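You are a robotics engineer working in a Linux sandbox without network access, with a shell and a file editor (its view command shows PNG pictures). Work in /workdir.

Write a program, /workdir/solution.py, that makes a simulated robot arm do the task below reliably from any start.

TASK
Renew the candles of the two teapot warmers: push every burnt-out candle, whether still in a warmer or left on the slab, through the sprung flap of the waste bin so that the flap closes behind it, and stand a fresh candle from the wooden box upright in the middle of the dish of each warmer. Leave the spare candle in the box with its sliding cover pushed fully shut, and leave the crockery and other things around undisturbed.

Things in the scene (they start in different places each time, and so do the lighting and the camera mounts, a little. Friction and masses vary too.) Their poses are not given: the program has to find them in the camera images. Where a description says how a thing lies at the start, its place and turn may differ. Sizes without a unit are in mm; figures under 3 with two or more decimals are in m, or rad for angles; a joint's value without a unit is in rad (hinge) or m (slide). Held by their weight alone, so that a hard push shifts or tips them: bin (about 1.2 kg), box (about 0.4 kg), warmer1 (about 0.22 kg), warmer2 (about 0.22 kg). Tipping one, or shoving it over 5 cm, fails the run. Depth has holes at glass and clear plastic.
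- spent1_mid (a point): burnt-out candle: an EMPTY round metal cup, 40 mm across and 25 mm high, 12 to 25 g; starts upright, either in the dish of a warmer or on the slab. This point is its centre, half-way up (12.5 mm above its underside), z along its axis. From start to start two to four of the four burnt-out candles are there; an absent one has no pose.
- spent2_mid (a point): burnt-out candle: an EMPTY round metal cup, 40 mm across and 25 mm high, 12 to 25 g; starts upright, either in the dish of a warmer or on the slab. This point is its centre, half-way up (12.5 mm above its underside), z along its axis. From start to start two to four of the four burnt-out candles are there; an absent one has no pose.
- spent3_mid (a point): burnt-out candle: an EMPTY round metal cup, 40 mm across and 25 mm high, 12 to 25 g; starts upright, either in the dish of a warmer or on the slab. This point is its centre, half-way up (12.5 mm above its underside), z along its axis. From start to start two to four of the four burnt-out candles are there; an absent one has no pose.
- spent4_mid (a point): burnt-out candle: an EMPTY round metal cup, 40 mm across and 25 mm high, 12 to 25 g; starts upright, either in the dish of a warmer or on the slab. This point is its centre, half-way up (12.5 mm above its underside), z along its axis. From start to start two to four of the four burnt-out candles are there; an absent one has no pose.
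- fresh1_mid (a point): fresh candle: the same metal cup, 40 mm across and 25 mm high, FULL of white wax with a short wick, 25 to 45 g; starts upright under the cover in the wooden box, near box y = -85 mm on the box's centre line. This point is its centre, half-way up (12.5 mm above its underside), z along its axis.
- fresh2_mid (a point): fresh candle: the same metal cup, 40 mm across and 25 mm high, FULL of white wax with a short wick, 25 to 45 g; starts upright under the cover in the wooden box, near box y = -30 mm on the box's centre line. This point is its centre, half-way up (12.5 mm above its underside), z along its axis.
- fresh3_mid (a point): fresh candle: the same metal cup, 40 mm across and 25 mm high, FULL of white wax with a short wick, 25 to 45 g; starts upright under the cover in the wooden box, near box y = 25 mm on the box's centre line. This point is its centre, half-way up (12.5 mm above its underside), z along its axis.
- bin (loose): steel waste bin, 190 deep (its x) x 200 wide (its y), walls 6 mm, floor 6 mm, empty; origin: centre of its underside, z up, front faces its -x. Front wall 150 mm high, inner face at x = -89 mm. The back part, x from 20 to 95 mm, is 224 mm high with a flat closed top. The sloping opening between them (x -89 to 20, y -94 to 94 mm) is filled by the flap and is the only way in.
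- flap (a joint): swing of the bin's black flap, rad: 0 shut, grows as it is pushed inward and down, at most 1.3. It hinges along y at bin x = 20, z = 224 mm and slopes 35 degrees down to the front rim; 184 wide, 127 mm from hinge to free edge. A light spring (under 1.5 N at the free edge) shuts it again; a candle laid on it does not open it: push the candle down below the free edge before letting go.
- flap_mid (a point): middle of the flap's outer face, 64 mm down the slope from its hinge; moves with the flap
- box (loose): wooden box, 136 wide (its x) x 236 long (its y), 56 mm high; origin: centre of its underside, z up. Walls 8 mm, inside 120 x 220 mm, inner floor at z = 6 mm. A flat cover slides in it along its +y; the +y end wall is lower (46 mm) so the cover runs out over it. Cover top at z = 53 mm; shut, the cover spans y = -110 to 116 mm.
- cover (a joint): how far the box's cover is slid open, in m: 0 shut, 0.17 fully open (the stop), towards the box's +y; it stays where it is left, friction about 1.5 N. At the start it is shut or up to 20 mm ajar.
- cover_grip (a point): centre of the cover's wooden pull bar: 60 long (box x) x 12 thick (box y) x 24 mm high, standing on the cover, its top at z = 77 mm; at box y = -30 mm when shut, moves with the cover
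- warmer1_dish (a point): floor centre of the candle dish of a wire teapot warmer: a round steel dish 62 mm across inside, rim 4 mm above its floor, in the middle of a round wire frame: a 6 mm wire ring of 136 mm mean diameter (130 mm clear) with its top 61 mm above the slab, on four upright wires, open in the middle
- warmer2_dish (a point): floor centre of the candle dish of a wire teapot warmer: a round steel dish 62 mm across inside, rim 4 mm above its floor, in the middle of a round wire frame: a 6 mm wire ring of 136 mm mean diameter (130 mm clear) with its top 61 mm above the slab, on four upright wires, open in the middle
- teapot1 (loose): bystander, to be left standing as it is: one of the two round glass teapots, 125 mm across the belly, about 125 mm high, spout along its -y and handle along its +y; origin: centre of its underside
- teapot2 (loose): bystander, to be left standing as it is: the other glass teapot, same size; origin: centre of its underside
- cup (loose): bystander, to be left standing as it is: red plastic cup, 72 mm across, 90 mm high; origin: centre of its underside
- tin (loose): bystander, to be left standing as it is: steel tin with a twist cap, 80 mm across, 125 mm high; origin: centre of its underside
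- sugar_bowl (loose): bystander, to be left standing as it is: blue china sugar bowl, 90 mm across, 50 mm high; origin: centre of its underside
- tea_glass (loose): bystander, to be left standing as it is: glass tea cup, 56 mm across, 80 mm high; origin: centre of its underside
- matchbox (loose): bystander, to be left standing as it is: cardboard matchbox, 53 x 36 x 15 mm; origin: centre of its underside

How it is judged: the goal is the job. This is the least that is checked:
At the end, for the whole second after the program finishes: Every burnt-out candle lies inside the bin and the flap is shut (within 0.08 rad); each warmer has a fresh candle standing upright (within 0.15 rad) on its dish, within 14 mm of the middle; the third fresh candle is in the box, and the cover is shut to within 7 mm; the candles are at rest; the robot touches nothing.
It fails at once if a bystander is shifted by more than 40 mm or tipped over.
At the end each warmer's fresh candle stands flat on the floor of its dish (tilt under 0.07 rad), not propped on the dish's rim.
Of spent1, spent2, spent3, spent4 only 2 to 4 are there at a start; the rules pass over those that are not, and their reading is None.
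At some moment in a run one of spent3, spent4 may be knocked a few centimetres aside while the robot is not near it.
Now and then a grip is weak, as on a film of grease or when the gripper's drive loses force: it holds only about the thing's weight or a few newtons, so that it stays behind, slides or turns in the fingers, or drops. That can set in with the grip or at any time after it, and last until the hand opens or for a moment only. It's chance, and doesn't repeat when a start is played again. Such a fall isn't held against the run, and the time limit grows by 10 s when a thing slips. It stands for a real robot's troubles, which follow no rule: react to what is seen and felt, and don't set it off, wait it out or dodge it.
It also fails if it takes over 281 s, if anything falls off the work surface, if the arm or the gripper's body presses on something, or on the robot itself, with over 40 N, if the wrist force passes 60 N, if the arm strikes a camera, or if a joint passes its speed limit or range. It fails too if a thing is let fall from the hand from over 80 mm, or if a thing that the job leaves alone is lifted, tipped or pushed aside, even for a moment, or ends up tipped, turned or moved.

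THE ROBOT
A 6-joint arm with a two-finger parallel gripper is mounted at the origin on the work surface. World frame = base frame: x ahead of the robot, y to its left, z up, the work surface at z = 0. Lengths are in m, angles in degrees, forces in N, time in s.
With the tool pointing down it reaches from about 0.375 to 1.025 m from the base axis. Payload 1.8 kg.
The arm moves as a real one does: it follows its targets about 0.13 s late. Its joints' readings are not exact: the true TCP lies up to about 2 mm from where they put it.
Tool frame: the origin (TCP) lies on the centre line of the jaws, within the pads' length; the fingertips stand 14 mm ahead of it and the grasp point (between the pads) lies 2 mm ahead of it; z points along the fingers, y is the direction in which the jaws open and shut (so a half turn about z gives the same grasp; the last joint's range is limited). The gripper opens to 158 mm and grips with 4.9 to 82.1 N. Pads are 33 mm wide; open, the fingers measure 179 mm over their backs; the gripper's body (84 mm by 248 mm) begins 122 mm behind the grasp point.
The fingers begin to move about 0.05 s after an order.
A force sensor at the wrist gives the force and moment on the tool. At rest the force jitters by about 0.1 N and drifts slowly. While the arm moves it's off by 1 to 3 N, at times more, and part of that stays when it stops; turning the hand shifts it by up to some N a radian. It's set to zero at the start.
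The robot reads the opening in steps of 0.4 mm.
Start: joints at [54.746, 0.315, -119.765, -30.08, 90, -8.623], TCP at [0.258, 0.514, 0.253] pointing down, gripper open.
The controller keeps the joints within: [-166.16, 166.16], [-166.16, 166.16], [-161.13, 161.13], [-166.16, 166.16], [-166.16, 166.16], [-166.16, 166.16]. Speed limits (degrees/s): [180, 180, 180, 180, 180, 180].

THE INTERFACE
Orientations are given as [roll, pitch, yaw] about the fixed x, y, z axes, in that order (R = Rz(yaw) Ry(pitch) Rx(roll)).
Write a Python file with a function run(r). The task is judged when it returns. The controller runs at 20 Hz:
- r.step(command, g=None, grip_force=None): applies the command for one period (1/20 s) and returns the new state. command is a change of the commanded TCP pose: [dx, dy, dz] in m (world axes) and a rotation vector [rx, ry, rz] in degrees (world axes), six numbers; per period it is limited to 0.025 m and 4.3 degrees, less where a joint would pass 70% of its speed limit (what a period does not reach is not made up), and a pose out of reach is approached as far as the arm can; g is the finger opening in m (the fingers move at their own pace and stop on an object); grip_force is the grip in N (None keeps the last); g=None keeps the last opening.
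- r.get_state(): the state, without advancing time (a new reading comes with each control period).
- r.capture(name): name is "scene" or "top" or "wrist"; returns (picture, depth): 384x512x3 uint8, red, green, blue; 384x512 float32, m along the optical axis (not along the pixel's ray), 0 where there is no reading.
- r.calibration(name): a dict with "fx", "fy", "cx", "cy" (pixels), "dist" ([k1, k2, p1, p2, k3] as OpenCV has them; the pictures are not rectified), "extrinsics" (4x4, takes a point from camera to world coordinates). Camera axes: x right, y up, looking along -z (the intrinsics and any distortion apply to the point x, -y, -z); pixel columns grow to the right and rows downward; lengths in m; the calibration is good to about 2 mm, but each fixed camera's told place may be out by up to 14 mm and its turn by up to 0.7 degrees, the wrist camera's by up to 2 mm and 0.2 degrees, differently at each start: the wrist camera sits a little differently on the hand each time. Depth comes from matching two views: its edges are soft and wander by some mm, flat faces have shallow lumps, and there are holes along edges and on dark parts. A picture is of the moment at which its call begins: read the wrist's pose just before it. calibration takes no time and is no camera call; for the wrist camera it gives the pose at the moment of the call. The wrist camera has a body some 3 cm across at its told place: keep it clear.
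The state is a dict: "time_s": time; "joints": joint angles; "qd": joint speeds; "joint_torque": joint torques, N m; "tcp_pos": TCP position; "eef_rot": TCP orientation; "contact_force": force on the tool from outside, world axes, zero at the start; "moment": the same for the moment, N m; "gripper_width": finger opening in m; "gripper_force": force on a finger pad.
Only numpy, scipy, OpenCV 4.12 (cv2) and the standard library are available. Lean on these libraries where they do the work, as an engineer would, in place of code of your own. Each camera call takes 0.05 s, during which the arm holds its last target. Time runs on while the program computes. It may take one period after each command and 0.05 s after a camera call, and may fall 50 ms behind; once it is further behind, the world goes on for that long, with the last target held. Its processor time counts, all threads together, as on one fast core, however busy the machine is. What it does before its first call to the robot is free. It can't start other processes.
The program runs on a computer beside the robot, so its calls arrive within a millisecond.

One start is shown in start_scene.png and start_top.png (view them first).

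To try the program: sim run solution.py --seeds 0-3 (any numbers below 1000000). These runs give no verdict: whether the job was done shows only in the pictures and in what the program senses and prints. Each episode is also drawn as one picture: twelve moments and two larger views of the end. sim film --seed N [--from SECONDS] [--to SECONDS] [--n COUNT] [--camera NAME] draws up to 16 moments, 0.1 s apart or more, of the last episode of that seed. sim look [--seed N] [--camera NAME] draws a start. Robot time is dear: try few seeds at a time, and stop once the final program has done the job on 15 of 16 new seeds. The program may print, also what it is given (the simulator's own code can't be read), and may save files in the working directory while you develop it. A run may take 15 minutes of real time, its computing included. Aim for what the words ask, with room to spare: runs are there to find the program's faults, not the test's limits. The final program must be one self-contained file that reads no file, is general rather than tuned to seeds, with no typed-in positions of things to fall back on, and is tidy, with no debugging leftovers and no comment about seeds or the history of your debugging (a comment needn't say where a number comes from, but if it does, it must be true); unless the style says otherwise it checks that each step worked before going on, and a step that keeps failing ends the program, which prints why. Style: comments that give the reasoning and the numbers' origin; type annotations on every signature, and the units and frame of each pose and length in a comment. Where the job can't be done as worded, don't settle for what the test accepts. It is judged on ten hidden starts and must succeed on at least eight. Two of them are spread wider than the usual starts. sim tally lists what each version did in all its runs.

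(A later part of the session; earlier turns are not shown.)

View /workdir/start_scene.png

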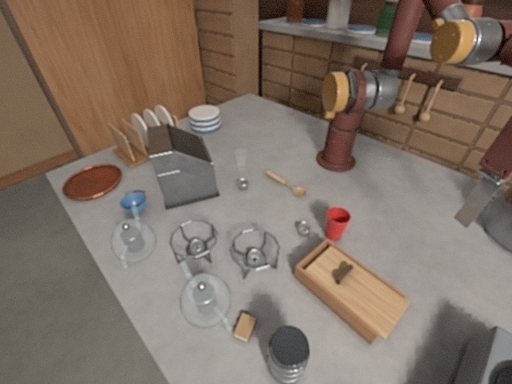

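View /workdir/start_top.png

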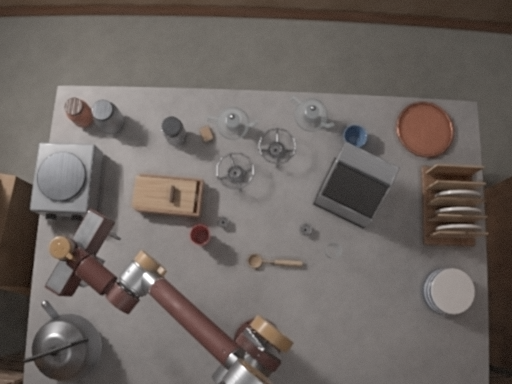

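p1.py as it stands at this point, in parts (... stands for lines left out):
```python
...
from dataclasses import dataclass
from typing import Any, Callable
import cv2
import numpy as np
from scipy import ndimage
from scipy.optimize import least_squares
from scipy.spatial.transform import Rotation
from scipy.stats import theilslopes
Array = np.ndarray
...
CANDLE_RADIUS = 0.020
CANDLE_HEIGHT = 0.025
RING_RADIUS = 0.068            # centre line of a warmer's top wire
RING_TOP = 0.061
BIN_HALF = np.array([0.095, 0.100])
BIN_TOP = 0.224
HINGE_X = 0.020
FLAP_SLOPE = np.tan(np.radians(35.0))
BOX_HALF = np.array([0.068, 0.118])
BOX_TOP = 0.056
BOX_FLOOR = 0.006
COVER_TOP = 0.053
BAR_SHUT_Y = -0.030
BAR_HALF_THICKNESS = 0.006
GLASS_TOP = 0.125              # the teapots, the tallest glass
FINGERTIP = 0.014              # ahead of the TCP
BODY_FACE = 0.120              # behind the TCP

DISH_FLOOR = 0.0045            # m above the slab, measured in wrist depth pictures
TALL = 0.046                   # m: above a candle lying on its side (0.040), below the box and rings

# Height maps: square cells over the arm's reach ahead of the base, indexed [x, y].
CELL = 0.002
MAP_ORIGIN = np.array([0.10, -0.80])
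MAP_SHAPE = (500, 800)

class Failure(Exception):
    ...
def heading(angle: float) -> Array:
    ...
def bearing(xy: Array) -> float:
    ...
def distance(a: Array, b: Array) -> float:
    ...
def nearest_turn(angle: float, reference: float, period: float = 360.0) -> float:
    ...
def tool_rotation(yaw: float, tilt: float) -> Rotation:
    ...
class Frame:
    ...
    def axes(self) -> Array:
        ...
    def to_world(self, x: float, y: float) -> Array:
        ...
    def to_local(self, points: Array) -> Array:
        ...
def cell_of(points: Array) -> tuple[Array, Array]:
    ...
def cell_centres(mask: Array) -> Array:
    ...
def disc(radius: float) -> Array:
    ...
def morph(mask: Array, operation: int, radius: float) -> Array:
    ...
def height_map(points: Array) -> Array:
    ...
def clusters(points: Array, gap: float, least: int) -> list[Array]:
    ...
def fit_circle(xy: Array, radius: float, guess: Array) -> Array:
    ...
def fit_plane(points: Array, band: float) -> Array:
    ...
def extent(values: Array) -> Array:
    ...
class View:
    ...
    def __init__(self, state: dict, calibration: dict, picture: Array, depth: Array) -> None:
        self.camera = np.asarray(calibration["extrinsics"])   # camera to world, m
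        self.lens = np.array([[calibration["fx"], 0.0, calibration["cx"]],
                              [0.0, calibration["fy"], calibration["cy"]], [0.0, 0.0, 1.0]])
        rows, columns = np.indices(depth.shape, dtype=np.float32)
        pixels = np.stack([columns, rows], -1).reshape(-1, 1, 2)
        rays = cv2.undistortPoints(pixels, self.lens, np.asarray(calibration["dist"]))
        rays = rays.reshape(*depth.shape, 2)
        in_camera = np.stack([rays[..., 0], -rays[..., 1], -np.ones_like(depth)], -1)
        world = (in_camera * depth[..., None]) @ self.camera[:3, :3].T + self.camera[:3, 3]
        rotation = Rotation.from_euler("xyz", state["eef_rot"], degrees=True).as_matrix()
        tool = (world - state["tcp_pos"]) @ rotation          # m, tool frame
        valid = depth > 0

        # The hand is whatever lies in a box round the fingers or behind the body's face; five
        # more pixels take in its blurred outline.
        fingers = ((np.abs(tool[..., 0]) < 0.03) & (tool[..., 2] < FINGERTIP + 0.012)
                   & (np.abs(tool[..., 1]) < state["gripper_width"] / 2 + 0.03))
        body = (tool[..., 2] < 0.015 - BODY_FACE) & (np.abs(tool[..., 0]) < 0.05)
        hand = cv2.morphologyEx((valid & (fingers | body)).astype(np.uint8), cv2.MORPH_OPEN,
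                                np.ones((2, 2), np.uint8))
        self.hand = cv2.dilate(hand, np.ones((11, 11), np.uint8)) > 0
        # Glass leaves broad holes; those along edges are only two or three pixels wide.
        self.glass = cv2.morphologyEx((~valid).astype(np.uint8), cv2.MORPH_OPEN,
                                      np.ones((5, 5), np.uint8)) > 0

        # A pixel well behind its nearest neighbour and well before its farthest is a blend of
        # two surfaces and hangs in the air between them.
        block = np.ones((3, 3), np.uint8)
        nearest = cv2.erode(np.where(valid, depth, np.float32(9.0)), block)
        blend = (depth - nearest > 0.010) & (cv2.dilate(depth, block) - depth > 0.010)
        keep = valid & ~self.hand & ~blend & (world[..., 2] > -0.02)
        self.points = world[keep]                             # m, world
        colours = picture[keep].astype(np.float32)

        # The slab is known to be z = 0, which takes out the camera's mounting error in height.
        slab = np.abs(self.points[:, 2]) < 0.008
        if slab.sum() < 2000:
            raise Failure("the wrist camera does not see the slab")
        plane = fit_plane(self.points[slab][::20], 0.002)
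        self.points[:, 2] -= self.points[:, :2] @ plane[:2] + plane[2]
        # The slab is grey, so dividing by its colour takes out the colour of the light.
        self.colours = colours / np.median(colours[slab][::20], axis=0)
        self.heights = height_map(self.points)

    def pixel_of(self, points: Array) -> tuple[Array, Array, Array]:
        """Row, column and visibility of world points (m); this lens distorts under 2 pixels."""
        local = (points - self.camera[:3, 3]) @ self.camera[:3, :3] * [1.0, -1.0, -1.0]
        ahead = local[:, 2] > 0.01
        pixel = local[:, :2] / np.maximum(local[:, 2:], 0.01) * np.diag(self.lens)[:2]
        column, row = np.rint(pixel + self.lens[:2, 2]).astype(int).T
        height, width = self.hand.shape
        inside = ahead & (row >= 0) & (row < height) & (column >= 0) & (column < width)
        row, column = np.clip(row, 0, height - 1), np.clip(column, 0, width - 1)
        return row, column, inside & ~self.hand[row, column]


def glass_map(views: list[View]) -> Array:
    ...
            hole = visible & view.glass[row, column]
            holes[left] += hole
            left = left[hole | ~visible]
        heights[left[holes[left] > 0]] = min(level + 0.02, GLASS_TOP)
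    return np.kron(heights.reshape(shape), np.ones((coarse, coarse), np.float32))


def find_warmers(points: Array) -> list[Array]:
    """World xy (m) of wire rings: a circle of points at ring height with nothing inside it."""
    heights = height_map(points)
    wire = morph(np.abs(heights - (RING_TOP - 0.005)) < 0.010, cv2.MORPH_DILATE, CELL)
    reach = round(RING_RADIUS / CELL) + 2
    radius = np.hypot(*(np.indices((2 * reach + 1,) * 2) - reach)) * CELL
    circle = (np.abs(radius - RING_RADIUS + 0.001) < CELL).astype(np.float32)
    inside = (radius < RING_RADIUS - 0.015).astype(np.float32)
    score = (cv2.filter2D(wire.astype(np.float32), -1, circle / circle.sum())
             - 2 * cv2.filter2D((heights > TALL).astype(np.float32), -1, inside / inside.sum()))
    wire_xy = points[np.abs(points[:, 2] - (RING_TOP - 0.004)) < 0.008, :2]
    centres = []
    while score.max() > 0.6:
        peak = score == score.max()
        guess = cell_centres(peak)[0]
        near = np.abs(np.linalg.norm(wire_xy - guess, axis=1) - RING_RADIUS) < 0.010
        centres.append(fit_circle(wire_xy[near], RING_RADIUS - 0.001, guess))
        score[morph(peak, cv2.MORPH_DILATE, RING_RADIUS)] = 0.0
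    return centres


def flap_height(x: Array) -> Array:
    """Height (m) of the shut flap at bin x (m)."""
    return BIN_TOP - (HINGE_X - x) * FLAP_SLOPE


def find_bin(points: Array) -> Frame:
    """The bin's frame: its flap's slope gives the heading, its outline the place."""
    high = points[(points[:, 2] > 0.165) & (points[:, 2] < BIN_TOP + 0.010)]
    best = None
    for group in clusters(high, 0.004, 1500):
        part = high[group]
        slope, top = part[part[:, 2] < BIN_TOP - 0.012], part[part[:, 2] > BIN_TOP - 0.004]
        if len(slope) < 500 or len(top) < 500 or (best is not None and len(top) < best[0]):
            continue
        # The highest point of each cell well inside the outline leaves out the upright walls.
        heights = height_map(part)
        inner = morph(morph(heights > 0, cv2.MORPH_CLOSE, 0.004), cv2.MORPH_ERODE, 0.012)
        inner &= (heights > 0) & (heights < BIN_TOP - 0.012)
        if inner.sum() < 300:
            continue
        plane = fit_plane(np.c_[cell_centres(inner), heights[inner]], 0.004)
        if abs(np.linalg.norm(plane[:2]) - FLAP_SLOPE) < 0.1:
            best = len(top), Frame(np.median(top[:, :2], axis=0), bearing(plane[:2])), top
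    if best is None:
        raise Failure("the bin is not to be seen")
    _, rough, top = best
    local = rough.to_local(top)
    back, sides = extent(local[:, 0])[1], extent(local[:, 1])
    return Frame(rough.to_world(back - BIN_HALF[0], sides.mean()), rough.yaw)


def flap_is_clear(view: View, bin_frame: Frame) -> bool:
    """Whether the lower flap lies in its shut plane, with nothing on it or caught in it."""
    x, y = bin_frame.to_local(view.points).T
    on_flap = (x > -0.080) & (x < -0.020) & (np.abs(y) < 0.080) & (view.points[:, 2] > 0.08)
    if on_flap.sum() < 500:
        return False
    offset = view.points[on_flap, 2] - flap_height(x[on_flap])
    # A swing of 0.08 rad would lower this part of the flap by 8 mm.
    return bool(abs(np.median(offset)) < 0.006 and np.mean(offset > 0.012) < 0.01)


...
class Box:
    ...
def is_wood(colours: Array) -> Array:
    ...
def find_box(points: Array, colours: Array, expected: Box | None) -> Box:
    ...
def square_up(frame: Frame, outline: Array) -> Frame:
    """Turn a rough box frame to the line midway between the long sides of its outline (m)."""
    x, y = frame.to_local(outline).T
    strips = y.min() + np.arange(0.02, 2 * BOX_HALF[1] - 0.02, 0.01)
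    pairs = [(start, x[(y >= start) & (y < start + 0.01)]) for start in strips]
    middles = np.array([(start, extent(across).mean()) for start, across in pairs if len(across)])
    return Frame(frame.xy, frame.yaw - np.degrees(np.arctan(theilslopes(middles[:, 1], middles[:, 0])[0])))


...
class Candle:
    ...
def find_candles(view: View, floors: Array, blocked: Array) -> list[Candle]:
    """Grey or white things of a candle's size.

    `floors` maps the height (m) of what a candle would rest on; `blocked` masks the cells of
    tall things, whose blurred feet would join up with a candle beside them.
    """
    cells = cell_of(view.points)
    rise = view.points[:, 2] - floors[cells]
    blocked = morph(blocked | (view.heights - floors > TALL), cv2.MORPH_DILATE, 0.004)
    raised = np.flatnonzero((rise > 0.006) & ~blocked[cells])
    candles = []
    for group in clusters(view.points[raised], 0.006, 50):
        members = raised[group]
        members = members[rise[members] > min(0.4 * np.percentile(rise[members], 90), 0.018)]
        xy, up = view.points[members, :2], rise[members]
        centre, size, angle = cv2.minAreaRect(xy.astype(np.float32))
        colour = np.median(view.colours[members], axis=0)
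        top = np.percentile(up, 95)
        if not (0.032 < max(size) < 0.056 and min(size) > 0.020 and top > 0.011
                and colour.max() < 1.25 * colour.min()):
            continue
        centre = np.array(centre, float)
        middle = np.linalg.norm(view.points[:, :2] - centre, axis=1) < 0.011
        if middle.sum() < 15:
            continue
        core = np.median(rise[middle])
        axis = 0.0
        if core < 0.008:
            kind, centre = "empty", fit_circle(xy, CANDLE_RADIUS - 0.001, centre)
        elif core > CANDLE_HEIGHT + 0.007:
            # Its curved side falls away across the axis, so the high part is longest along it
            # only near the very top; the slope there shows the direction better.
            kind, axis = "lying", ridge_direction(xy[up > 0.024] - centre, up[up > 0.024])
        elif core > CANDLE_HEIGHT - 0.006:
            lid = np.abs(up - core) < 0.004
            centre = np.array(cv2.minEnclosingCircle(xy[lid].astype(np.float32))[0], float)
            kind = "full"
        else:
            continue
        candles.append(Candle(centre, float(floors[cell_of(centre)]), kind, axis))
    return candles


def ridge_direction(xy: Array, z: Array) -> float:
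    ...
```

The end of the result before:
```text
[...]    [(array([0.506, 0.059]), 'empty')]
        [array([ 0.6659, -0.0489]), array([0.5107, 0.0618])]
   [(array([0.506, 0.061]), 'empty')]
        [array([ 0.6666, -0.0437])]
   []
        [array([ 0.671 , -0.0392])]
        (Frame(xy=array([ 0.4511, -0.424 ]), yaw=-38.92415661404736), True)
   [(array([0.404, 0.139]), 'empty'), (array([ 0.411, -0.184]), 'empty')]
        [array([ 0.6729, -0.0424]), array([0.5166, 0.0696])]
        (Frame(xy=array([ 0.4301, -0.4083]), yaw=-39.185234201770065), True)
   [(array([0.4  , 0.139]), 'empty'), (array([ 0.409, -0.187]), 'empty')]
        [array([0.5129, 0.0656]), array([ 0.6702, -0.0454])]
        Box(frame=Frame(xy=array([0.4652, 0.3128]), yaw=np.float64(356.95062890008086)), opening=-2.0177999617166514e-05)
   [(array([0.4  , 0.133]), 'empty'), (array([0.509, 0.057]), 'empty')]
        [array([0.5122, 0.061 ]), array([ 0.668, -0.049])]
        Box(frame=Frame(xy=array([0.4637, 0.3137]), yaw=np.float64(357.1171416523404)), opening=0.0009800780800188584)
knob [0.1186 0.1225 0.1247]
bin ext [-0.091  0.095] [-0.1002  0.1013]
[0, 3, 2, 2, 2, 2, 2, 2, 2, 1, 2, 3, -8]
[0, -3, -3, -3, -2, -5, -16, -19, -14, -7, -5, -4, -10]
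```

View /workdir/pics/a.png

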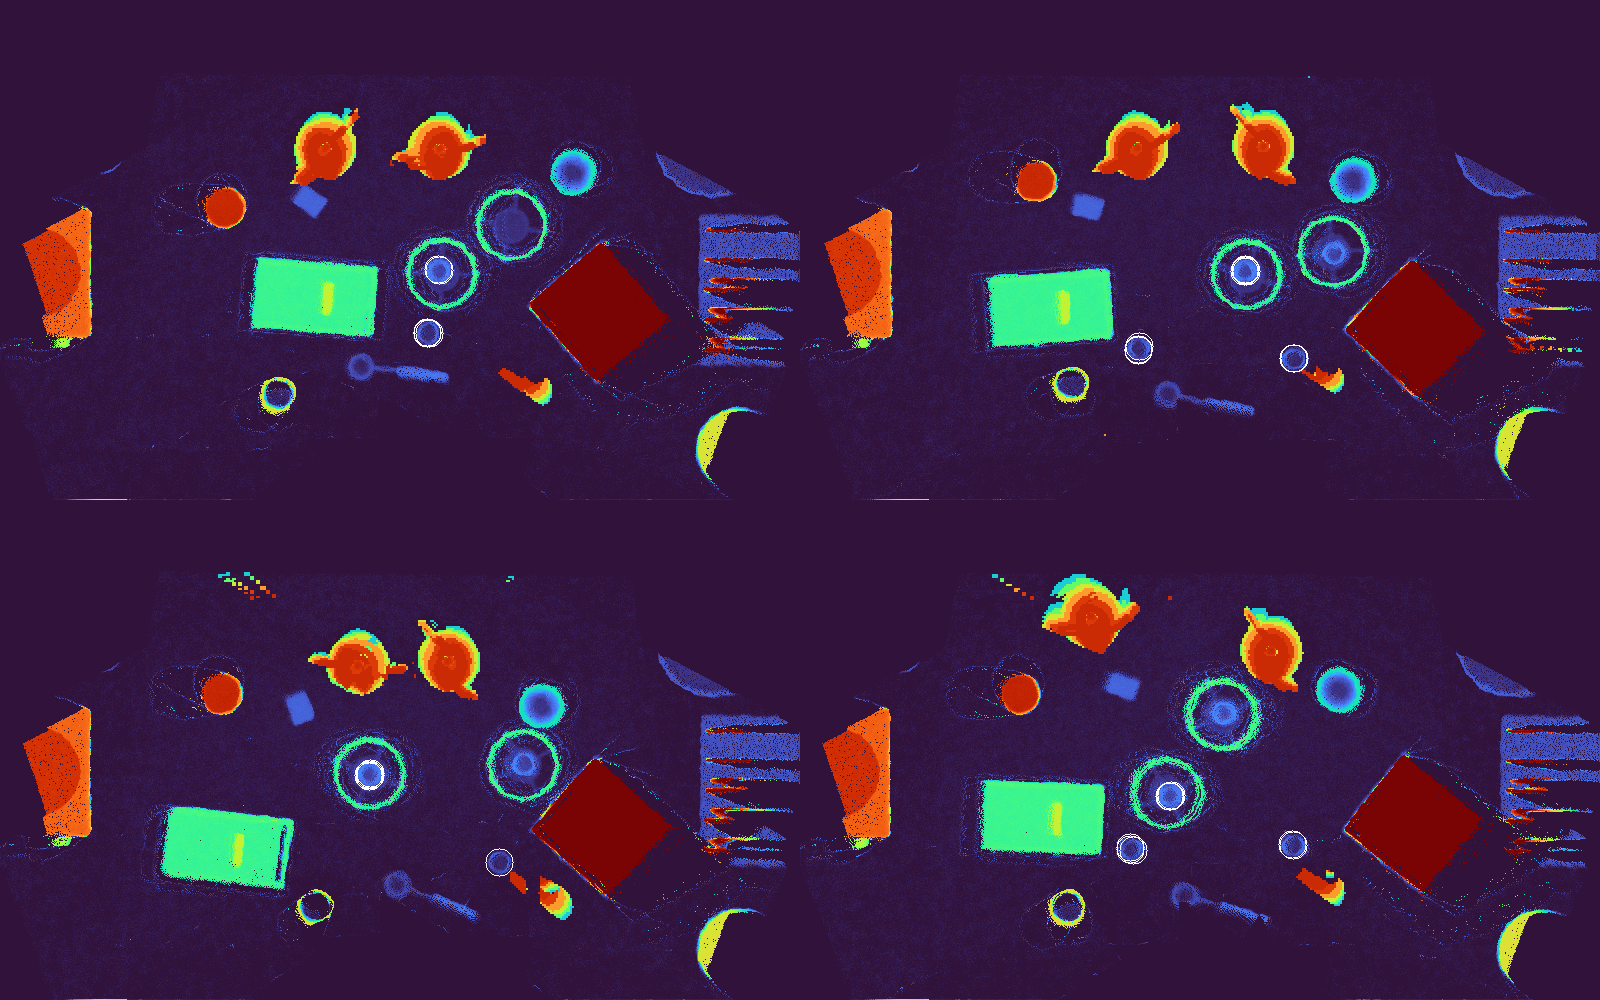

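```bash
cd /workdir; python3 - <<'E'
s=open('p1.py').read()
def rep(a,b):
    global s
    assert s.count(a)==1,a
    s=s.replace(a,b)
a=s.index('    def pixel_of');b=s.index('def find_warmers')
s=s[:a]+'''    def sees(self, points: Array) -> tuple[Array, Array]:
        """For world points (m): which are seen to be free space, and which fall in a glass hole."""
        local = (points - self.camera[:3, 3]) @ self.camera[:3, :3] * [1.0, -1.0, -1.0]
        # The lens distorts by under two pixels, which does not matter for an obstacle.
        pixel = local[:, :2] / np.maximum(local[:, 2:], 0.01) * np.diag(self.lens)[:2]
        column, row = np.rint(pixel + self.lens[:2, 2]).astype(int).T
        height, width = self.depth.shape
        shown = (row >= 0) & (row < height) & (column >= 0) & (column < width)
        at = np.clip(row, 0, height - 1), np.clip(column, 0, width - 1)
        shown &= ~self.hand[at]
        return shown & (self.depth[at] > local[:, 2]), shown & self.glass[at]


def find_glass(views: list[View]) -> Array:
    """World points (m) that may be glass: in a depth hole in some view and seen free in none."""
    spacing = 2 * CELL
    xy = MAP_ORIGIN + (np.indices(np.array(MAP_SHAPE) // 2).reshape(2, -1).T + 0.5) * spacing
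    layers = []
    for level in np.linspace(0.025, GLASS_TOP, 6):
        points = np.c_[xy, np.full(len(xy), level)]
        in_hole = np.zeros(len(points), bool)
        for view in views:
            free, hole = view.sees(points - [0.0, 0.0, 0.010])   # the middle of a 20 mm layer
            points, in_hole = points[~free], (in_hole | hole)[~free]
        layers.append(points[in_hole])
    return np.vstack(layers)


'''+s[b:]
rep('''        peak = score == score.max()
        guess = cell_centres(peak)[0]
''','''        guess = cell_centres(score == score.max())[0]
''')
rep("score[morph(peak, cv2.MORPH_DILATE, RING_RADIUS)] = 0.0","score[within(guess, RING_RADIUS)] = 0.0")
rep('''def disc(''','''def within(xy: Array, radius: float) -> Array:
    """Map mask of the cells within `radius` m of a world point."""
    row, column = cell_of(xy)
    mask = np.zeros(MAP_SHAPE, np.uint8)
    return cv2.circle(mask, (int(column), int(row)), round(radius / CELL), 1, cv2.FILLED) > 0


def footprint(frame: Frame, low: Array, high: Array) -> Array:
    """Map mask of the rectangle between two corners given in `frame`, m."""
    corners = np.array([frame.to_world(x, y) for x, y in
                        (low, (high[0], low[1]), high, (low[0], high[1]))])
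    polygon = np.stack(cell_of(corners)[::-1], -1).astype(np.int32)
    return cv2.fillConvexPoly(np.zeros(MAP_SHAPE, np.uint8), polygon, 1) > 0


def disc(''')
rep('''        self.lens = np''','''        self.depth = depth                                    # m along the optical axis
        self.lens = np''')
a=s.index('def find_bin');b=s.index('def flap_is_clear')
s=s[:a]+'''def find_bin(points: Array) -> Frame:
    """The bin's frame: the flap's plane gives its heading and x, the flat top its y."""
    high = points[(points[:, 2] > 0.165) & (points[:, 2] < BIN_TOP + 0.010)]
    for group in sorted(clusters(high, 0.004, 1500), key=len, reverse=True):
        part = high[group]
        top = part[part[:, 2] > BIN_TOP - 0.004]
        # The highest point of each cell well inside the outline leaves out the upright walls.
        heights = height_map(part)
        inner = morph(morph(heights > 0, cv2.MORPH_CLOSE, 0.004), cv2.MORPH_ERODE, 0.012)
        inner &= (heights > 0) & (heights < BIN_TOP - 0.012)
        if len(top) < 500 or inner.sum() < 300:
            continue
        plane = fit_plane(np.c_[cell_centres(inner), heights[inner]], 0.004)
        if abs(np.linalg.norm(plane[:2]) - FLAP_SLOPE) < 0.1:
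            rough = Frame(np.zeros(2), bearing(plane[:2]))
            hinge = (BIN_TOP - plane[2]) / np.linalg.norm(plane[:2])
            middle = extent(rough.to_local(top)[:, 1]).mean()
            return Frame(rough.to_world(hinge - HINGE_X, middle), rough.yaw)
    raise Failure("the bin with its flap shut is not to be seen")


'''+s[b:]
rep('''    return Frame(frame.xy, frame.yaw - np.degrees(np.arctan(theilslopes(middles[:, 1], middles[:, 0])[0])))''',
'''    slope = theilslopes(middles[:, 1], middles[:, 0])[0]
    return Frame(frame.xy, frame.yaw - float(np.degrees(np.arctan(slope))))''')
rep("blocked | (view.heights - floors > TALL)","blocked | (view.heights > TALL)")
rep("TALL = 0.046                   # m: above a candle lying on its side (0.040), below the box and rings","TALL = 0.049                   # m: above a candle lying in the box (0.046), below the cover (0.053)")
rep('''            # Its curved side falls away across the axis, so the high part is longest along it
            # only near the very top; the slope there shows the direction better.
''','')
open('p1.py','w').write(s)
E
cat > p2.py <<'E'


# ---------------------------------------------------------------------------- grasp planning

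TIP_HEIGHT = 0.0085   # m, fingertips above a candle's underside: 4 mm of dish rim, and room to err
WIDE = 0.062          # m, jaws round a candle: 11 mm to spare on each side
NARROW = 0.050        # m, where a neighbour leaves no room for that
MAX_TWIST = 135.0     # degrees of yaw off the arm's bearing; the last joint stops at 166
REACH = (0.375, 1.0)  # m from the base axis, tool pointing down


def hand_points(opening: float) -> Array:
    """Points on the fingers, the body and the camera, m, tool frame; `opening` in m."""
    # Measured in wrist pictures: a finger is 10.5 mm thick at its pad and 17 mm further up.
    fingers = [(x, side * (opening / 2 + back), z)
               for z in np.linspace(FINGERTIP, -BODY_FACE, 12)
               for back in (0.0, 0.0105 if z > -0.03 else 0.017)
               for side in (-1, 1) for x in np.linspace(-0.0165, 0.0165, 5)]
    body = [(x, y, z) for z in (-BODY_FACE, -BODY_FACE - 0.08)
            for x in np.linspace(-0.042, 0.042, 7) for y in np.linspace(-0.124, 0.124, 21)]
    # The camera's calibration puts it at (0.071, -0.013, -0.213); its body is 30 mm across.
    camera = [(0.071 + x, -0.013 + y, -0.195) for x in (-0.02, 0.02) for y in (-0.02, 0.02)]
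    return np.array(fingers + body + camera)


def yaw_choices(xy: Array, axis: float = 0.0, step: float = 10.0) -> Array:
    """Yaws (degrees) the wrist can take over a world point, `step` apart and including `axis`."""
    yaws = nearest_turn(axis, bearing(xy), step) + np.arange(-180.0, 181.0, step)
    return yaws[np.abs(yaws - bearing(xy)) <= MAX_TWIST]


def plan_hand(xy: Array, floor: float, obstacles: Array, yaws: Array, tilts: tuple[float, ...],
              present_yaw: float) -> tuple[Array, float]:
    """Pose and jaw opening (m) round a candle at `xy` on `floor` (m) that best clear `obstacles`.

    The obstacles are a height map, so a pose that is clear can be reached from straight above.
    """
    reach, step = round(0.28 / CELL), 0.005
    row, column = cell_of(xy)
    corner = np.array([max(row - reach, 0), max(column - reach, 0)])
    patch = obstacles[corner[0]:row + reach, corner[1]:column + reach]
    # Layer k: horizontal distance (m) to anything higher than that layer's level.
    levels = np.arange(floor + 0.006, BIN_TOP + 0.02, step)
    room = CELL * np.array([cv2.distanceTransform((patch <= level).astype(np.uint8), cv2.DIST_L2, 5)
                            for level in levels])
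    options = []
    for opening in (WIDE, NARROW):
        hand = hand_points(opening)
        weight = np.where(hand[:, 2] > -BODY_FACE, 1.0, 0.5)   # the body gets twice the room
        for tilt in tilts:
            # Tilting lowers one corner of the 33 mm wide fingertips.
            lean = np.radians(abs(tilt))
            z = floor + TIP_HEIGHT + FINGERTIP * np.cos(lean) + 0.0165 * np.sin(lean)
            for yaw in yaws:
                rotation = tool_rotation(yaw, tilt)
                axis = rotation.apply([0.0, 0.0, 1.0])
                tcp = np.r_[xy - 0.008 * axis[:2], z]
                wrist = tcp - 0.3 * axis
                if not REACH[0] - 0.03 < np.linalg.norm(wrist[:2]) < REACH[1]:
                    continue
                points = tcp + rotation.apply(hand)
                cells = np.clip(np.stack(cell_of(points), -1) - corner, 0, np.array(patch.shape) - 1)
                layer = np.clip((points[:, 2] - 0.008 - levels[0]) // step, 0, len(levels) - 1)
                clearance = np.min(room[layer.astype(int), cells[:, 0], cells[:, 1]] * weight)
                # Beyond 15 mm more room is worth nothing; a plain, short move is worth a little.
                score = (min(clearance, 0.015) - 0.0004 * abs(tilt) - 0.4 * (WIDE - opening)
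                         - 0.00001 * abs(yaw - present_yaw))
                if clearance > 0.001:
                    options.append((score, np.r_[tcp, yaw, tilt], opening))
    if not options:
        raise Failure(f"there is no room for the hand at {np.round(xy, 3)}")
    return max(options, key=lambda option: option[0])[1:]


# ------------------------------------------------------------------------------------ motion

RATE = 20.0            # control periods per second
FAST = 0.40            # m/s at the peak of a free move; the controller allows 0.5
CAREFUL = 0.12         # m/s among things
CREEP = 0.02           # m/s towards contact, so that the 0.13 s lag overshoots under 3 mm
TURN_SPEED = 75.0      # degrees/s at the peak; the controller allows 86
BUMP = 12.0            # N: well above the sensor's error in motion, well below the 40 N allowed
GRIP = 20.0            # N, some forty times a candle's weight


class Arm:
    """Straight, force-guarded moves of the TCP, the jaws and the wrist camera."""

    def __init__(self, robot: Any) -> None:
        self.robot = robot
        self.state = robot.get_state()
        self.opening = self.state["gripper_width"]   # m, as ordered
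        self.take_reading()

    def take_reading(self) -> None:
        """Take the measured pose as the commanded one, so that errors do not add up."""
        roll_pitch_yaw = self.state["eef_rot"]
        self.rotation = Rotation.from_euler("xyz", roll_pitch_yaw, degrees=True)
        position = np.array(self.state["tcp_pos"])
        self.pose = np.r_[position, nearest_turn(roll_pitch_yaw[2], bearing(position)),
                          -roll_pitch_yaw[1]]

    def send(self, pose: Array) -> None:
        """Command a pose for one period."""
        rotation = tool_rotation(*pose[3:])
        turn = (rotation * self.rotation.inv()).as_rotvec(degrees=True)
        self.state = self.robot.step(np.r_[pose[:3] - self.pose[:3], turn], self.opening, GRIP)
        self.pose, self.rotation = pose.copy(), rotation

    def wait(self, seconds: float) -> None:
        """Hold the commanded pose."""
        for _ in range(round(seconds * RATE)):
            self.send(self.pose)

    def settle(self) -> None:
        """Wait until the TCP moves under 0.3 mm in 0.1 s, but at most 1.5 s."""
        self.wait(0.2)
        for _ in range(13):
            before = np.array(self.state["tcp_pos"])
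            self.wait(0.1)
            if np.linalg.norm(self.state["tcp_pos"] - before) < 0.0003:
                break

    def move(self, goal: Array, speed: float, limit: float = BUMP) -> bool:
        """Go straight to a pose; stop and return False if the force changes by `limit` N."""
        start, rest = self.pose.copy(), np.array(self.state["contact_force"])
        span = np.linalg.norm(goal[:3] - start[:3])
        # A smoothstep peaks at 1.5 times its mean speed; the last term keeps it under 1.5 m/s^2.
        seconds = max(1.5 * span / speed, 1.5 * np.linalg.norm(goal[3:] - start[3:]) / TURN_SPEED,
                      2.0 * np.sqrt(span), 0.1)
        trail = [start] * 3
        for t in np.linspace(0.0, 1.0, int(np.ceil(seconds * RATE)) + 1)[1:]:
            self.send(start + (goal - start) * t * t * (3 - 2 * t))
            trail.append(self.pose)
            if np.linalg.norm(self.state["contact_force"] - rest) > limit:
                # The arm is about three periods behind its target: take those back.
                for pose in trail[-2:-5:-1]:
                    self.send(pose)
                return False
        return True

    def move_freely(self, goal: Array, speed: float = FAST) -> None:
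        """A move that should touch nothing."""
        if not self.move(goal, speed):
            raise Failure(f"the hand ran into something at {np.round(self.pose[:3], 3)}")

    def at_height(self, z: float) -> Array:
        """The commanded pose with the TCP at height `z`, m."""
        return np.r_[self.pose[:2], z, self.pose[3:]]

    def set_jaws(self, opening: float) -> float:
        """Move the jaws, wait until they stop, and return their opening; both in m."""
        self.opening = opening
        self.wait(0.2)
        for _ in range(20):
            before = self.state["gripper_width"]
            self.wait(0.1)
            if abs(self.state["gripper_width"] - before) < 0.0005:
                break
        return self.state["gripper_width"]

    def holds_candle(self) -> bool:
        """Whether the closing jaws are kept apart by a candle: 40 mm across, 25 mm end to end."""
        return 0.022 < self.state["gripper_width"] < 0.049

    def camera_offset(self) -> Array:
        """The wrist camera's place, m, tool frame."""
        camera = np.asarray(self.robot.calibration("wrist")["extrinsics"])[:3, 3]
        state = self.robot.get_state()
        rotation = Rotation.from_euler("xyz", state["eef_rot"], degrees=True)
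        return rotation.inv().apply(camera - state["tcp_pos"])

    def look(self) -> View:
        """Come to rest and take a wrist picture."""
        self.settle()
        self.take_reading()
        state, calibration = self.robot.get_state(), self.robot.calibration("wrist")
        return View(state, calibration, *self.robot.capture("wrist"))


# --------------------------------------------------------------------------------------- job

SURVEY_HEIGHT = 0.33   # m, TCP: the camera sees about 0.9 x 0.5 m of slab
# Survey stations, (m from the base axis, degrees of bearing): together they show the arm's reach.
SURVEY = ((0.44, 32.0), (0.62, 28.0), (0.64, 0.0), (0.62, -28.0), (0.44, -32.0), (0.40, 0.0))
CRUISE = 0.135         # m, TCP: a held candle passes over anything lower than LANDMARK
LANDMARK = 0.075       # m: taller things are kept in a map; lower ones are seen in each close look
TRIES = 4              # per step, before the program gives up
COVER_OPEN = 0.164     # m, just short of the stop at 0.170, so that the box is not dragged
# The way into the bin, bin frame. Leaning 15 degrees towards the hinge lets the hand reach deeper
# before its body meets the sloping walls: 16 mm are left, and 12 mm between candle and front rim.
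BIN_TILT = 15.0
BIN_RELEASE = np.array([-0.036, 0.082])   # m, TCP x and z: the candle falls about 55 mm
BIN_STROKE = 0.145                        # m along the tool's axis, from above the flap
BIN_LANES = (-0.030, 0.030, -0.010, 0.010)   # m, bin y: spreads the candles so that none pile up


class Job:
    """The task's steps, and what is known of the scene."""

    def __init__(self, robot: Any) -> None:
        self.arm = Arm(robot)
        self.camera_offset = self.arm.camera_offset()
        # Nothing is known yet, so the first moves stay at survey height.
        self.landmarks = np.zeros(MAP_SHAPE, np.float32)
        self.glass = np.empty((0, 3))
        self.arm.move_freely(self.arm.at_height(SURVEY_HEIGHT))
        views = self.survey()
        points = np.vstack([view.points for view in views])
        heights = cv2.medianBlur(height_map(points), 3)
        self.landmarks = np.where(heights > LANDMARK, heights, np.float32(0.0))
        self.glass = find_glass(views)
        self.bin = find_bin(points)
        self.box = find_box(points, np.vstack([view.colours for view in views]), None)
        self.warmers = find_warmers(points)[:2]   # m, world xy of the dishes
        if len(self.warmers) < 2:
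            raise Failure("the two warmers are not to be seen")
        self.first_views = views
        self.binned = 0

    def say(self, message: str) -> None:
        """Report progress."""
        print(f"{self.arm.state['time_s']:6.1f} s  {message}")

    # ---- getting about and looking

    def obstacles(self, view: View | None = None) -> Array:
        """Height map (m) of tall things and glass, with all that a close `view` adds or rules out."""
        glass = self.glass
        if view is None:
            return np.maximum(self.landmarks, height_map(glass))
        glass = glass[~view.sees(glass - [0.0, 0.0, 0.010])[0]]
        return np.maximum.reduce([self.landmarks, view.heights,
                                  cv2.dilate(height_map(glass), disc(CELL))])

    def safe_height(self, start: Array, end: Array) -> float:
        """TCP height (m) at which fingers and candle clear everything between two world points."""
        ends = [(int(column), int(row)) for row, column in (cell_of(start), cell_of(end))]
        # Half open, the fingers stay within 55 mm of the TCP; the body is above the bin at CRUISE.
        lane = cv2.line(np.zeros(MAP_SHAPE, np.uint8), *ends, 1, 2 * round(0.065 / CELL)) > 0
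        return max(CRUISE, float(self.obstacles()[lane].max()) + 0.05)

    def travel(self, goal: Array) -> None:
        """Go up, across and down to a pose in free space."""
        arm = self.arm
        safe = self.safe_height(arm.pose, goal)
        if arm.pose[2] < safe - 0.003:
            arm.move_freely(arm.at_height(safe))
        arm.move_freely(np.r_[goal[:2], max(goal[2], safe), goal[3:]])
        if goal[2] < safe:
            arm.move_freely(goal)

    def survey(self) -> list[View]:
        """Views of the whole work area, taken with the jaws shut, when they hide least."""
        self.arm.opening = 0.0
        poses = [np.r_[radius * heading(angle), SURVEY_HEIGHT, angle, 0.0] for radius, angle in SURVEY]
        first = int(np.argmin([distance(pose, self.arm.pose) for pose in poses]))
        views = []
        for pose in poses[first:] + poses[:first]:
            self.travel(pose)
            views.append(self.arm.look())
        return views

    def look_from_above(self, xy: Array, yaws: Array, height: float = CRUISE) -> View:
        """A view with the camera plumb over a world point, where soft edges shift nothing."""
        for yaw in sorted(yaws, key=lambda angle: abs(angle - self.arm.pose[3])):
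            tcp = xy - tool_rotation(yaw, 0.0).apply(self.camera_offset)[:2]
            if REACH[0] < np.linalg.norm(tcp) < REACH[1] and abs(yaw - bearing(tcp)) < MAX_TWIST:
                self.travel(np.r_[tcp, max(height, self.safe_height(tcp, tcp)), yaw, 0.0])
                return self.arm.look()
        raise Failure(f"{np.round(xy, 3)} is out of the arm's reach")

    def candles_in(self, view: View) -> list[Candle]:
        """The candles a view shows on the slab, in the warmers and in the box."""
        floors = np.zeros(MAP_SHAPE, np.float32)
        floors[footprint(self.box.frame, -BOX_HALF, BOX_HALF)] = BOX_FLOOR
        for warmer in self.warmers:
            floors[within(warmer, RING_RADIUS - 0.010)] = DISH_FLOOR
        return find_candles(view, floors, footprint(self.bin, -BIN_HALF, BIN_HALF))

    def in_box(self, xy: Array) -> bool:
        """Whether a world point lies within the box's walls."""
        return bool(np.all(np.abs(self.box.frame.to_local(xy)) < BOX_HALF))

    def loose_candles(self, views: list[View]) -> list[Array]:
        """World xy (m) of the candles outside the box, each from the view most nearly above it."""
        sightings = [(distance(candle.xy, view.camera[:3, 3]), candle.xy)
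                     for view in views for candle in self.candles_in(view)]
        places: list[Array] = []
        for _, xy in sorted(sightings, key=lambda sighting: sighting[0]):
            if not self.in_box(xy) and all(distance(xy, place) > 0.03 for place in places):
                places.append(xy)
        return places

    def inspect(self, xy: Array, radius: float) -> tuple[View, Candle | None]:
        """Look closely for the candle nearest a world point, up to `radius` m from it."""
        for _ in range(2):
            view = self.look_from_above(xy, yaw_choices(xy))
            for k, warmer in enumerate(self.warmers):
                if distance(warmer, xy) < 0.04:
                    rings = [c for c in find_warmers(view.points) if distance(c, warmer) < 0.05]
                    self.warmers[k] = rings[0] if rings else warmer
            near = [c for c in self.candles_in(view) if distance(c.xy, xy) < radius]
            candle = min(near, key=lambda c: distance(c.xy, xy), default=None)
            if candle is None or distance(candle.xy, xy) < 0.025:
                break
            xy = candle.xy   # it has moved: look again from above its new place
        return view, candle

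    # ---- handling a candle

    def pick(self, candle: Candle, view: View) -> Array | None:
        """Lift a candle; return the pose it was gripped in, z counted from its floor, or None."""
        arm = self.arm
        obstacles = self.obstacles(view)
        obstacles[within(candle.xy, CANDLE_RADIUS + 0.007) & (obstacles < TALL)] = 0.0
        yaws = yaw_choices(candle.xy, candle.axis, 90.0 if candle.kind == "lying" else 10.0)
        pose, opening = plan_hand(candle.xy, candle.floor, obstacles, yaws,
                                  (0.0, -15.0, 15.0, -30.0, 30.0), arm.pose[3])
        arm.opening = opening
        above = np.r_[pose[:2], self.safe_height(pose, pose), pose[3:]]
        self.travel(above)
        arm.settle()
        if arm.move(pose, CAREFUL, 7.0):
            arm.settle()
            arm.set_jaws(0.0)
        if arm.opening > 0.0 or not arm.holds_candle():
            arm.set_jaws(opening)
            arm.move_freely(above, CAREFUL)
            self.say("the jaws did not get round the candle")
            return None
        grip = np.r_[pose[:2] - candle.xy, arm.state["tcp_pos"][2] - candle.floor, pose[3:]]
        arm.move_freely(above, CAREFUL)
        arm.settle()
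        if not arm.holds_candle():
            self.say("the candle slipped on being lifted")
            return None
        return grip

    def put_down(self, xy: Array, floor: float, obstacles: Array, grip: Array) -> bool:
        """Stand the held candle at a world point on `floor` (m); False if it was lost before."""
        arm = self.arm
        pose, opening = plan_hand(xy, floor, obstacles, yaw_choices(xy), (grip[4],), arm.pose[3])
        above = np.r_[pose[:2], self.safe_height(pose, pose), pose[3:]]
        self.travel(above)
        arm.settle()
        if not arm.holds_candle():
            self.say("the candle slipped on the way")
            return False
        # It may have slid down the pads by up to 15 mm, so feel for the floor from above that.
        if arm.move(arm.at_height(floor + grip[2] + 0.018), CAREFUL, 7.0):
            arm.settle()
            arm.move(arm.at_height(floor + grip[2] - 0.003), CREEP, 3.0)
        arm.settle()
        arm.set_jaws(opening)
        arm.move_freely(above, CAREFUL)
        return True

    # ---- the bin

    def bin_pose(self, lane: float, back: float) -> Array:
        """Pose `back` m up the tool's axis from the release point, at bin y = `lane` (m)."""
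        lean = np.radians(BIN_TILT)
        x, z = BIN_RELEASE + back * np.array([-np.sin(lean), np.cos(lean)])
        yaw = nearest_turn(self.bin.yaw, bearing(self.bin.xy))
        return np.r_[self.bin.to_world(x, lane), z, yaw, BIN_TILT]

    def look_at_bin(self) -> bool:
        """Whether the flap is shut and clear; if so, measure the bin again."""
        yaw = nearest_turn(self.bin.yaw, bearing(self.bin.xy))
        view = self.look_from_above(self.bin.to_world(-0.02, 0.0), np.array([yaw]), 0.275)
        if not flap_is_clear(view, self.bin):
            return False
        self.bin = find_bin(view.points)
        return True

    def push_through_flap(self, lane: float) -> bool:
        """One stroke through the flap; True if a candle was let go below the flap's free edge."""
        arm = self.arm
        arrived = arm.move(self.bin_pose(lane, 0.0), CAREFUL)
        arm.settle()
        delivered = arrived and arm.holds_candle()
        if delivered:
            arm.set_jaws(WIDE)
            arm.wait(0.2)
        arm.move_freely(self.bin_pose(lane, BIN_STROKE), 2 * CAREFUL)
        return delivered

    def discard(self) -> bool:
        """Put the held candle in the bin and see the flap shut; False if it was lost instead."""
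        arm = self.arm
        lane = BIN_LANES[self.binned % len(BIN_LANES)]
        delivered = False
        self.travel(self.bin_pose(lane, BIN_STROKE))
        for _ in range(TRIES):
            arm.settle()
            if delivered or not arm.holds_candle():
                break
            delivered = self.push_through_flap(lane)
        if not delivered and arm.holds_candle():
            raise Failure("the candle will not go through the flap")
        self.binned += delivered
        self.say("a burnt-out candle is in the bin" if delivered else "the candle slipped on the way")
        # A candle left on the flap slides in when the bare fingers hold the flap open beside it.
        for lane in (0.065, -0.065, 0.0):
            if self.look_at_bin():
                return delivered
            self.say("the flap is not shut and clear: working it")
            arm.set_jaws(0.0)
            self.travel(self.bin_pose(lane, BIN_STROKE))
            self.push_through_flap(lane)
        if not self.look_at_bin():
            raise Failure("the flap does not shut")
        return delivered

    def clear_burnt_out(self) -> None:
        """Bin every candle outside the box, until a survey finds none."""
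        places = self.loose_candles(self.first_views)
        places += [w for w in self.warmers if all(distance(w, p) > 0.04 for p in places)]
        self.look_at_bin()
        for _ in range(TRIES):
            for xy in sorted(places, key=lambda place: distance(place, self.bin.xy)):
                for _ in range(TRIES):
                    view, candle = self.inspect(xy, 0.08)
                    if candle is None:
                        break
                    if self.pick(candle, view) is not None:
                        self.discard()
                        break
                    xy = candle.xy
            places = self.loose_candles(self.survey())
            if not places:
                return
        raise Failure("a burnt-out candle keeps staying out of the bin")

    # ---- the box

    def box_yaw(self) -> float:
        """The tool yaw (degrees) that has the jaws open along the box's length."""
        return nearest_turn(self.box.frame.yaw, bearing(self.box.frame.xy), 180.0)

    def look_at_box(self) -> View:
        """Measure the box and its cover again; from 0.19 m it fits the picture when open."""
        view = self.look_from_above(self.box.frame.to_world(0.0, BAR_SHUT_Y),
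                                    np.array([self.box_yaw()]), 0.19)
        self.box = find_box(view.points, view.colours, self.box)
        return view

    def slide_cover(self, target: float, overrun: float, tolerance: float) -> None:
        """Push the cover to `target` (m), aiming `overrun` m beyond it, until within `tolerance` m.

        The jaws straddle the bar without gripping it, so that they cannot drag the box sideways.
        """
        arm = self.arm
        slack = 0.011   # m between each pad and the bar
        z = BOX_TOP + 0.004 + FINGERTIP
        for attempt in range(TRIES + 1):
            arm.opening = 2 * (BAR_HALF_THICKNESS + slack)
            self.look_at_box()
            self.say(f"the cover is {self.box.opening * 1000:.0f} mm open")
            if attempt > 0 and abs(self.box.opening - target) < tolerance:
                return
            if attempt == TRIES:
                break
            way = np.sign(target - self.box.opening)
            start, near, end, free = (
                np.r_[self.box.frame.to_world(0.0, BAR_SHUT_Y + y), z, self.box_yaw(), 0.0]
                for y in (self.box.opening, target, target + way * (slack + overrun), target))
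            self.travel(np.r_[start[:2], CRUISE, start[3:]])
            arm.settle()
            if arm.move(start, CAREFUL, 7.0) and arm.move(near, CAREFUL):
                arm.move(end, CREEP, 7.0)
                arm.settle()
                arm.move(free, CAREFUL)
            arm.move_freely(arm.at_height(CRUISE))
        raise Failure(f"the cover does not slide to {target * 1000:.0f} mm")

    def candles_in_box(self) -> tuple[View, list[Candle]]:
        """A view of the open box and the candles in it, the one with most room round it first."""
        view = self.look_at_box()
        middle = self.box.frame.to_world(0.0, self.box.opening / 2 - 0.110)
        candles = [candle for candle in self.candles_in(view) if self.in_box(candle.xy)]
        return view, sorted(candles, key=lambda candle: distance(candle.xy, middle))

    def return_to_box(self, candle: Candle, view: View) -> None:
        """Put a stray fresh candle into the box as the spare, in the emptiest of the three places."""
        box_view, others = self.candles_in_box()
        spots = [self.box.frame.to_world(0.0, y) for y in (-0.030, -0.078, 0.020)]
        spot = max(spots, key=lambda xy: min([distance(xy, c.xy) for c in others], default=1.0))
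        grip = self.pick(candle, view)
        if grip is not None:
            self.put_down(spot, BOX_FLOOR, self.obstacles(box_view), grip)

    # ---- the warmers

    def stray(self, served: list[Array]) -> tuple[View, Candle] | None:
        """A candle lying about outside the box and the `served` warmers (world xy, m)."""
        for xy in self.loose_candles(self.survey()):
            if all(distance(xy, warmer) > 0.015 for warmer in served):
                view, candle = self.inspect(xy, 0.04)
                if candle is not None:
                    return view, candle
        return None

    def next_fresh(self, served: list[Array]) -> tuple[View, Candle]:
        """The candle to take next: one that was dropped if the box is one short, else the box's."""
        view, candles = self.candles_in_box()
        if len(candles) + len(served) < 3:
            found = self.stray(served)
            if found is not None:
                return found
            view, candles = self.candles_in_box()
        upright = [candle for candle in candles if candle.kind == "full"]
        if not upright:
            raise Failure("there is no upright fresh candle left")
        return self.inspect(upright[0].xy, 0.025)[0], upright[0]

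    def serve(self, k: int) -> None:
        """Stand a fresh candle in the middle of warmer `k`, and see that it stands there."""
        for _ in range(2 * TRIES):
            dish_view, candle = self.inspect(self.warmers[k], RING_RADIUS)
            view, dish = dish_view, self.warmers[k]
            if candle is None:
                view, candle = self.next_fresh(self.warmers[:k])
            # The rim is 11 mm from a centred candle, so one within 6 mm stands flat on the floor.
            elif candle.kind == "full" and distance(candle.xy, dish) < 0.006:
                self.say(f"a fresh candle stands {distance(candle.xy, dish) * 1000:.1f} mm "
                         f"from the middle of warmer {k + 1}")
                return
            if candle.kind != "full":
                self.say("a fresh candle has fallen over: it becomes the spare")
                self.return_to_box(candle, view)
                continue
            grip = self.pick(candle, view)
            if grip is not None:
                obstacles = self.obstacles(dish_view)
                obstacles[within(dish, RING_RADIUS - 0.012) & (obstacles < TALL)] = 0.0
                self.put_down(dish, DISH_FLOOR, obstacles, grip)
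        raise Failure(f"no fresh candle will stand in warmer {k + 1}")

    def do(self) -> None:
        """The whole job."""
        self.clear_burnt_out()
        self.slide_cover(COVER_OPEN, 0.0, 0.010)
        for k in range(2):
            self.serve(k)
        spares = len(self.candles_in_box()[1])
        self.slide_cover(0.0, 0.003, 0.0035)
        if spares != 1:
            raise Failure(f"the box holds {spares} candles instead of one")
        self.say("done")


def run(r: Any) -> None:
    """Entry point: do the job on robot `r`, or print why it cannot be done."""
    try:
        Job(r).do()
    except Failure as failure:
        print(f"stopped: {failure}")
E
cat > hook.py <<'E'


# ---- development recorder
import pickle as _pk, time as _t, traceback as _tb
_run=run
_DROP=None
class _R:
    def __init__(s,r): s.r=r; s.shots=[]; s.log=[]
    def step(s,c,g=None,f=None):
        st=s.r.step(c,g,f); s.log.append((st['time_s'],*st['tcp_pos'],*st['contact_force'],st['gripper_width'],st['gripper_force'],g,*s.arm.pose,*st['joints'])); return st
    def get_state(s): return s.r.get_state()
    def calibration(s,n): return s.r.calibration(n)
    def capture(s,n):
        st=s.r.get_state();c=s.r.calibration(n);x=s.r.capture(n);s.shots.append((st,c,x));return x
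_ai=Arm.__init__
def _init(self,robot): robot.arm=self; _ai(self,robot)
Arm.__init__=_init
_ph=plan_hand
def plan_hand(*a):
    o=_ph(*a); print('      plan',np.round(o[0],3),o[1]); return o
_lc=Job.loose_candles
def _lc2(self,v):
    o=_lc(self,v); print('      loose',np.round(o,3).tolist(),'W',np.round(self.warmers,3).tolist(),'bin',self.bin.xy.round(3),round(self.bin.yaw),'box',self.box.frame.xy.round(3),round(self.box.frame.yaw)); return o
Job.loose_candles=_lc2
def run(r):
    np.set_printoptions(suppress=True,linewidth=200)
    w=_R(r)
    try: _run(w)
    except Exception: print(_tb.format_exc())
    n=f'data/r_{_t.time_ns()%10**12}.pkl'; print(n)
    _pk.dump((w.shots,np.array(w.log)),open(n,'wb'))
E
cat p1.py p2.py > solution.py; cat solution.py hook.py > dev.py; time sim run dev.py --seeds 2
```

```text
seed 2: ran (118.98 s, 0.58 s of it while the program computed)
  peaks (forces smoothed over 0.04 s; joint_speed as a share of its limit): {'wrist_N': 6.1, 'joint_speed': 0.58}
  printed:
          loose [[0.435, -0.216], [0.418, 0.118], [0.589, 0.081]] W [[0.583, 0.083], [0.607, -0.157]] bin [ 0.547 -0.381] -48 box [0.48  0.281] 354
          plan [   0.436   -0.212    0.029 -100.      30.   ] 0.062
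      28.6 s  a burnt-out candle is in the bin
          plan [0.587 0.084 0.027 0.    0.   ] 0.062
      47.1 s  a burnt-out candle is in the bin
          plan [  0.417   0.118   0.022 -70.      0.   ] 0.062
      65.4 s  a burnt-out candle is in the bin
          loose [[0.602, -0.244]] W [[0.581, 0.085], [0.607, -0.155]] bin [ 0.547 -0.381] -49 box [0.48  0.281] 354
          loose [] W [[0.581, 0.085], [0.607, -0.155]] bin [ 0.547 -0.381] -49 box [0.48  0.281] 354
      89.9 s  the cover is 9 mm open
      97.2 s  the cover is 66 mm open
     104.1 s  the cover is 103 mm open
     111.0 s  the cover is 124 mm open
     117.6 s  the cover is 131 mm open
    stopped: the cover does not slide to 164 mm
    data/r_171431384857.pkl
seed 2 drawn, picture: /workdir/pics/film_14_2.png
1 run

real	1m4.301s
user	0m0.018s
sys	0m0.009s
```

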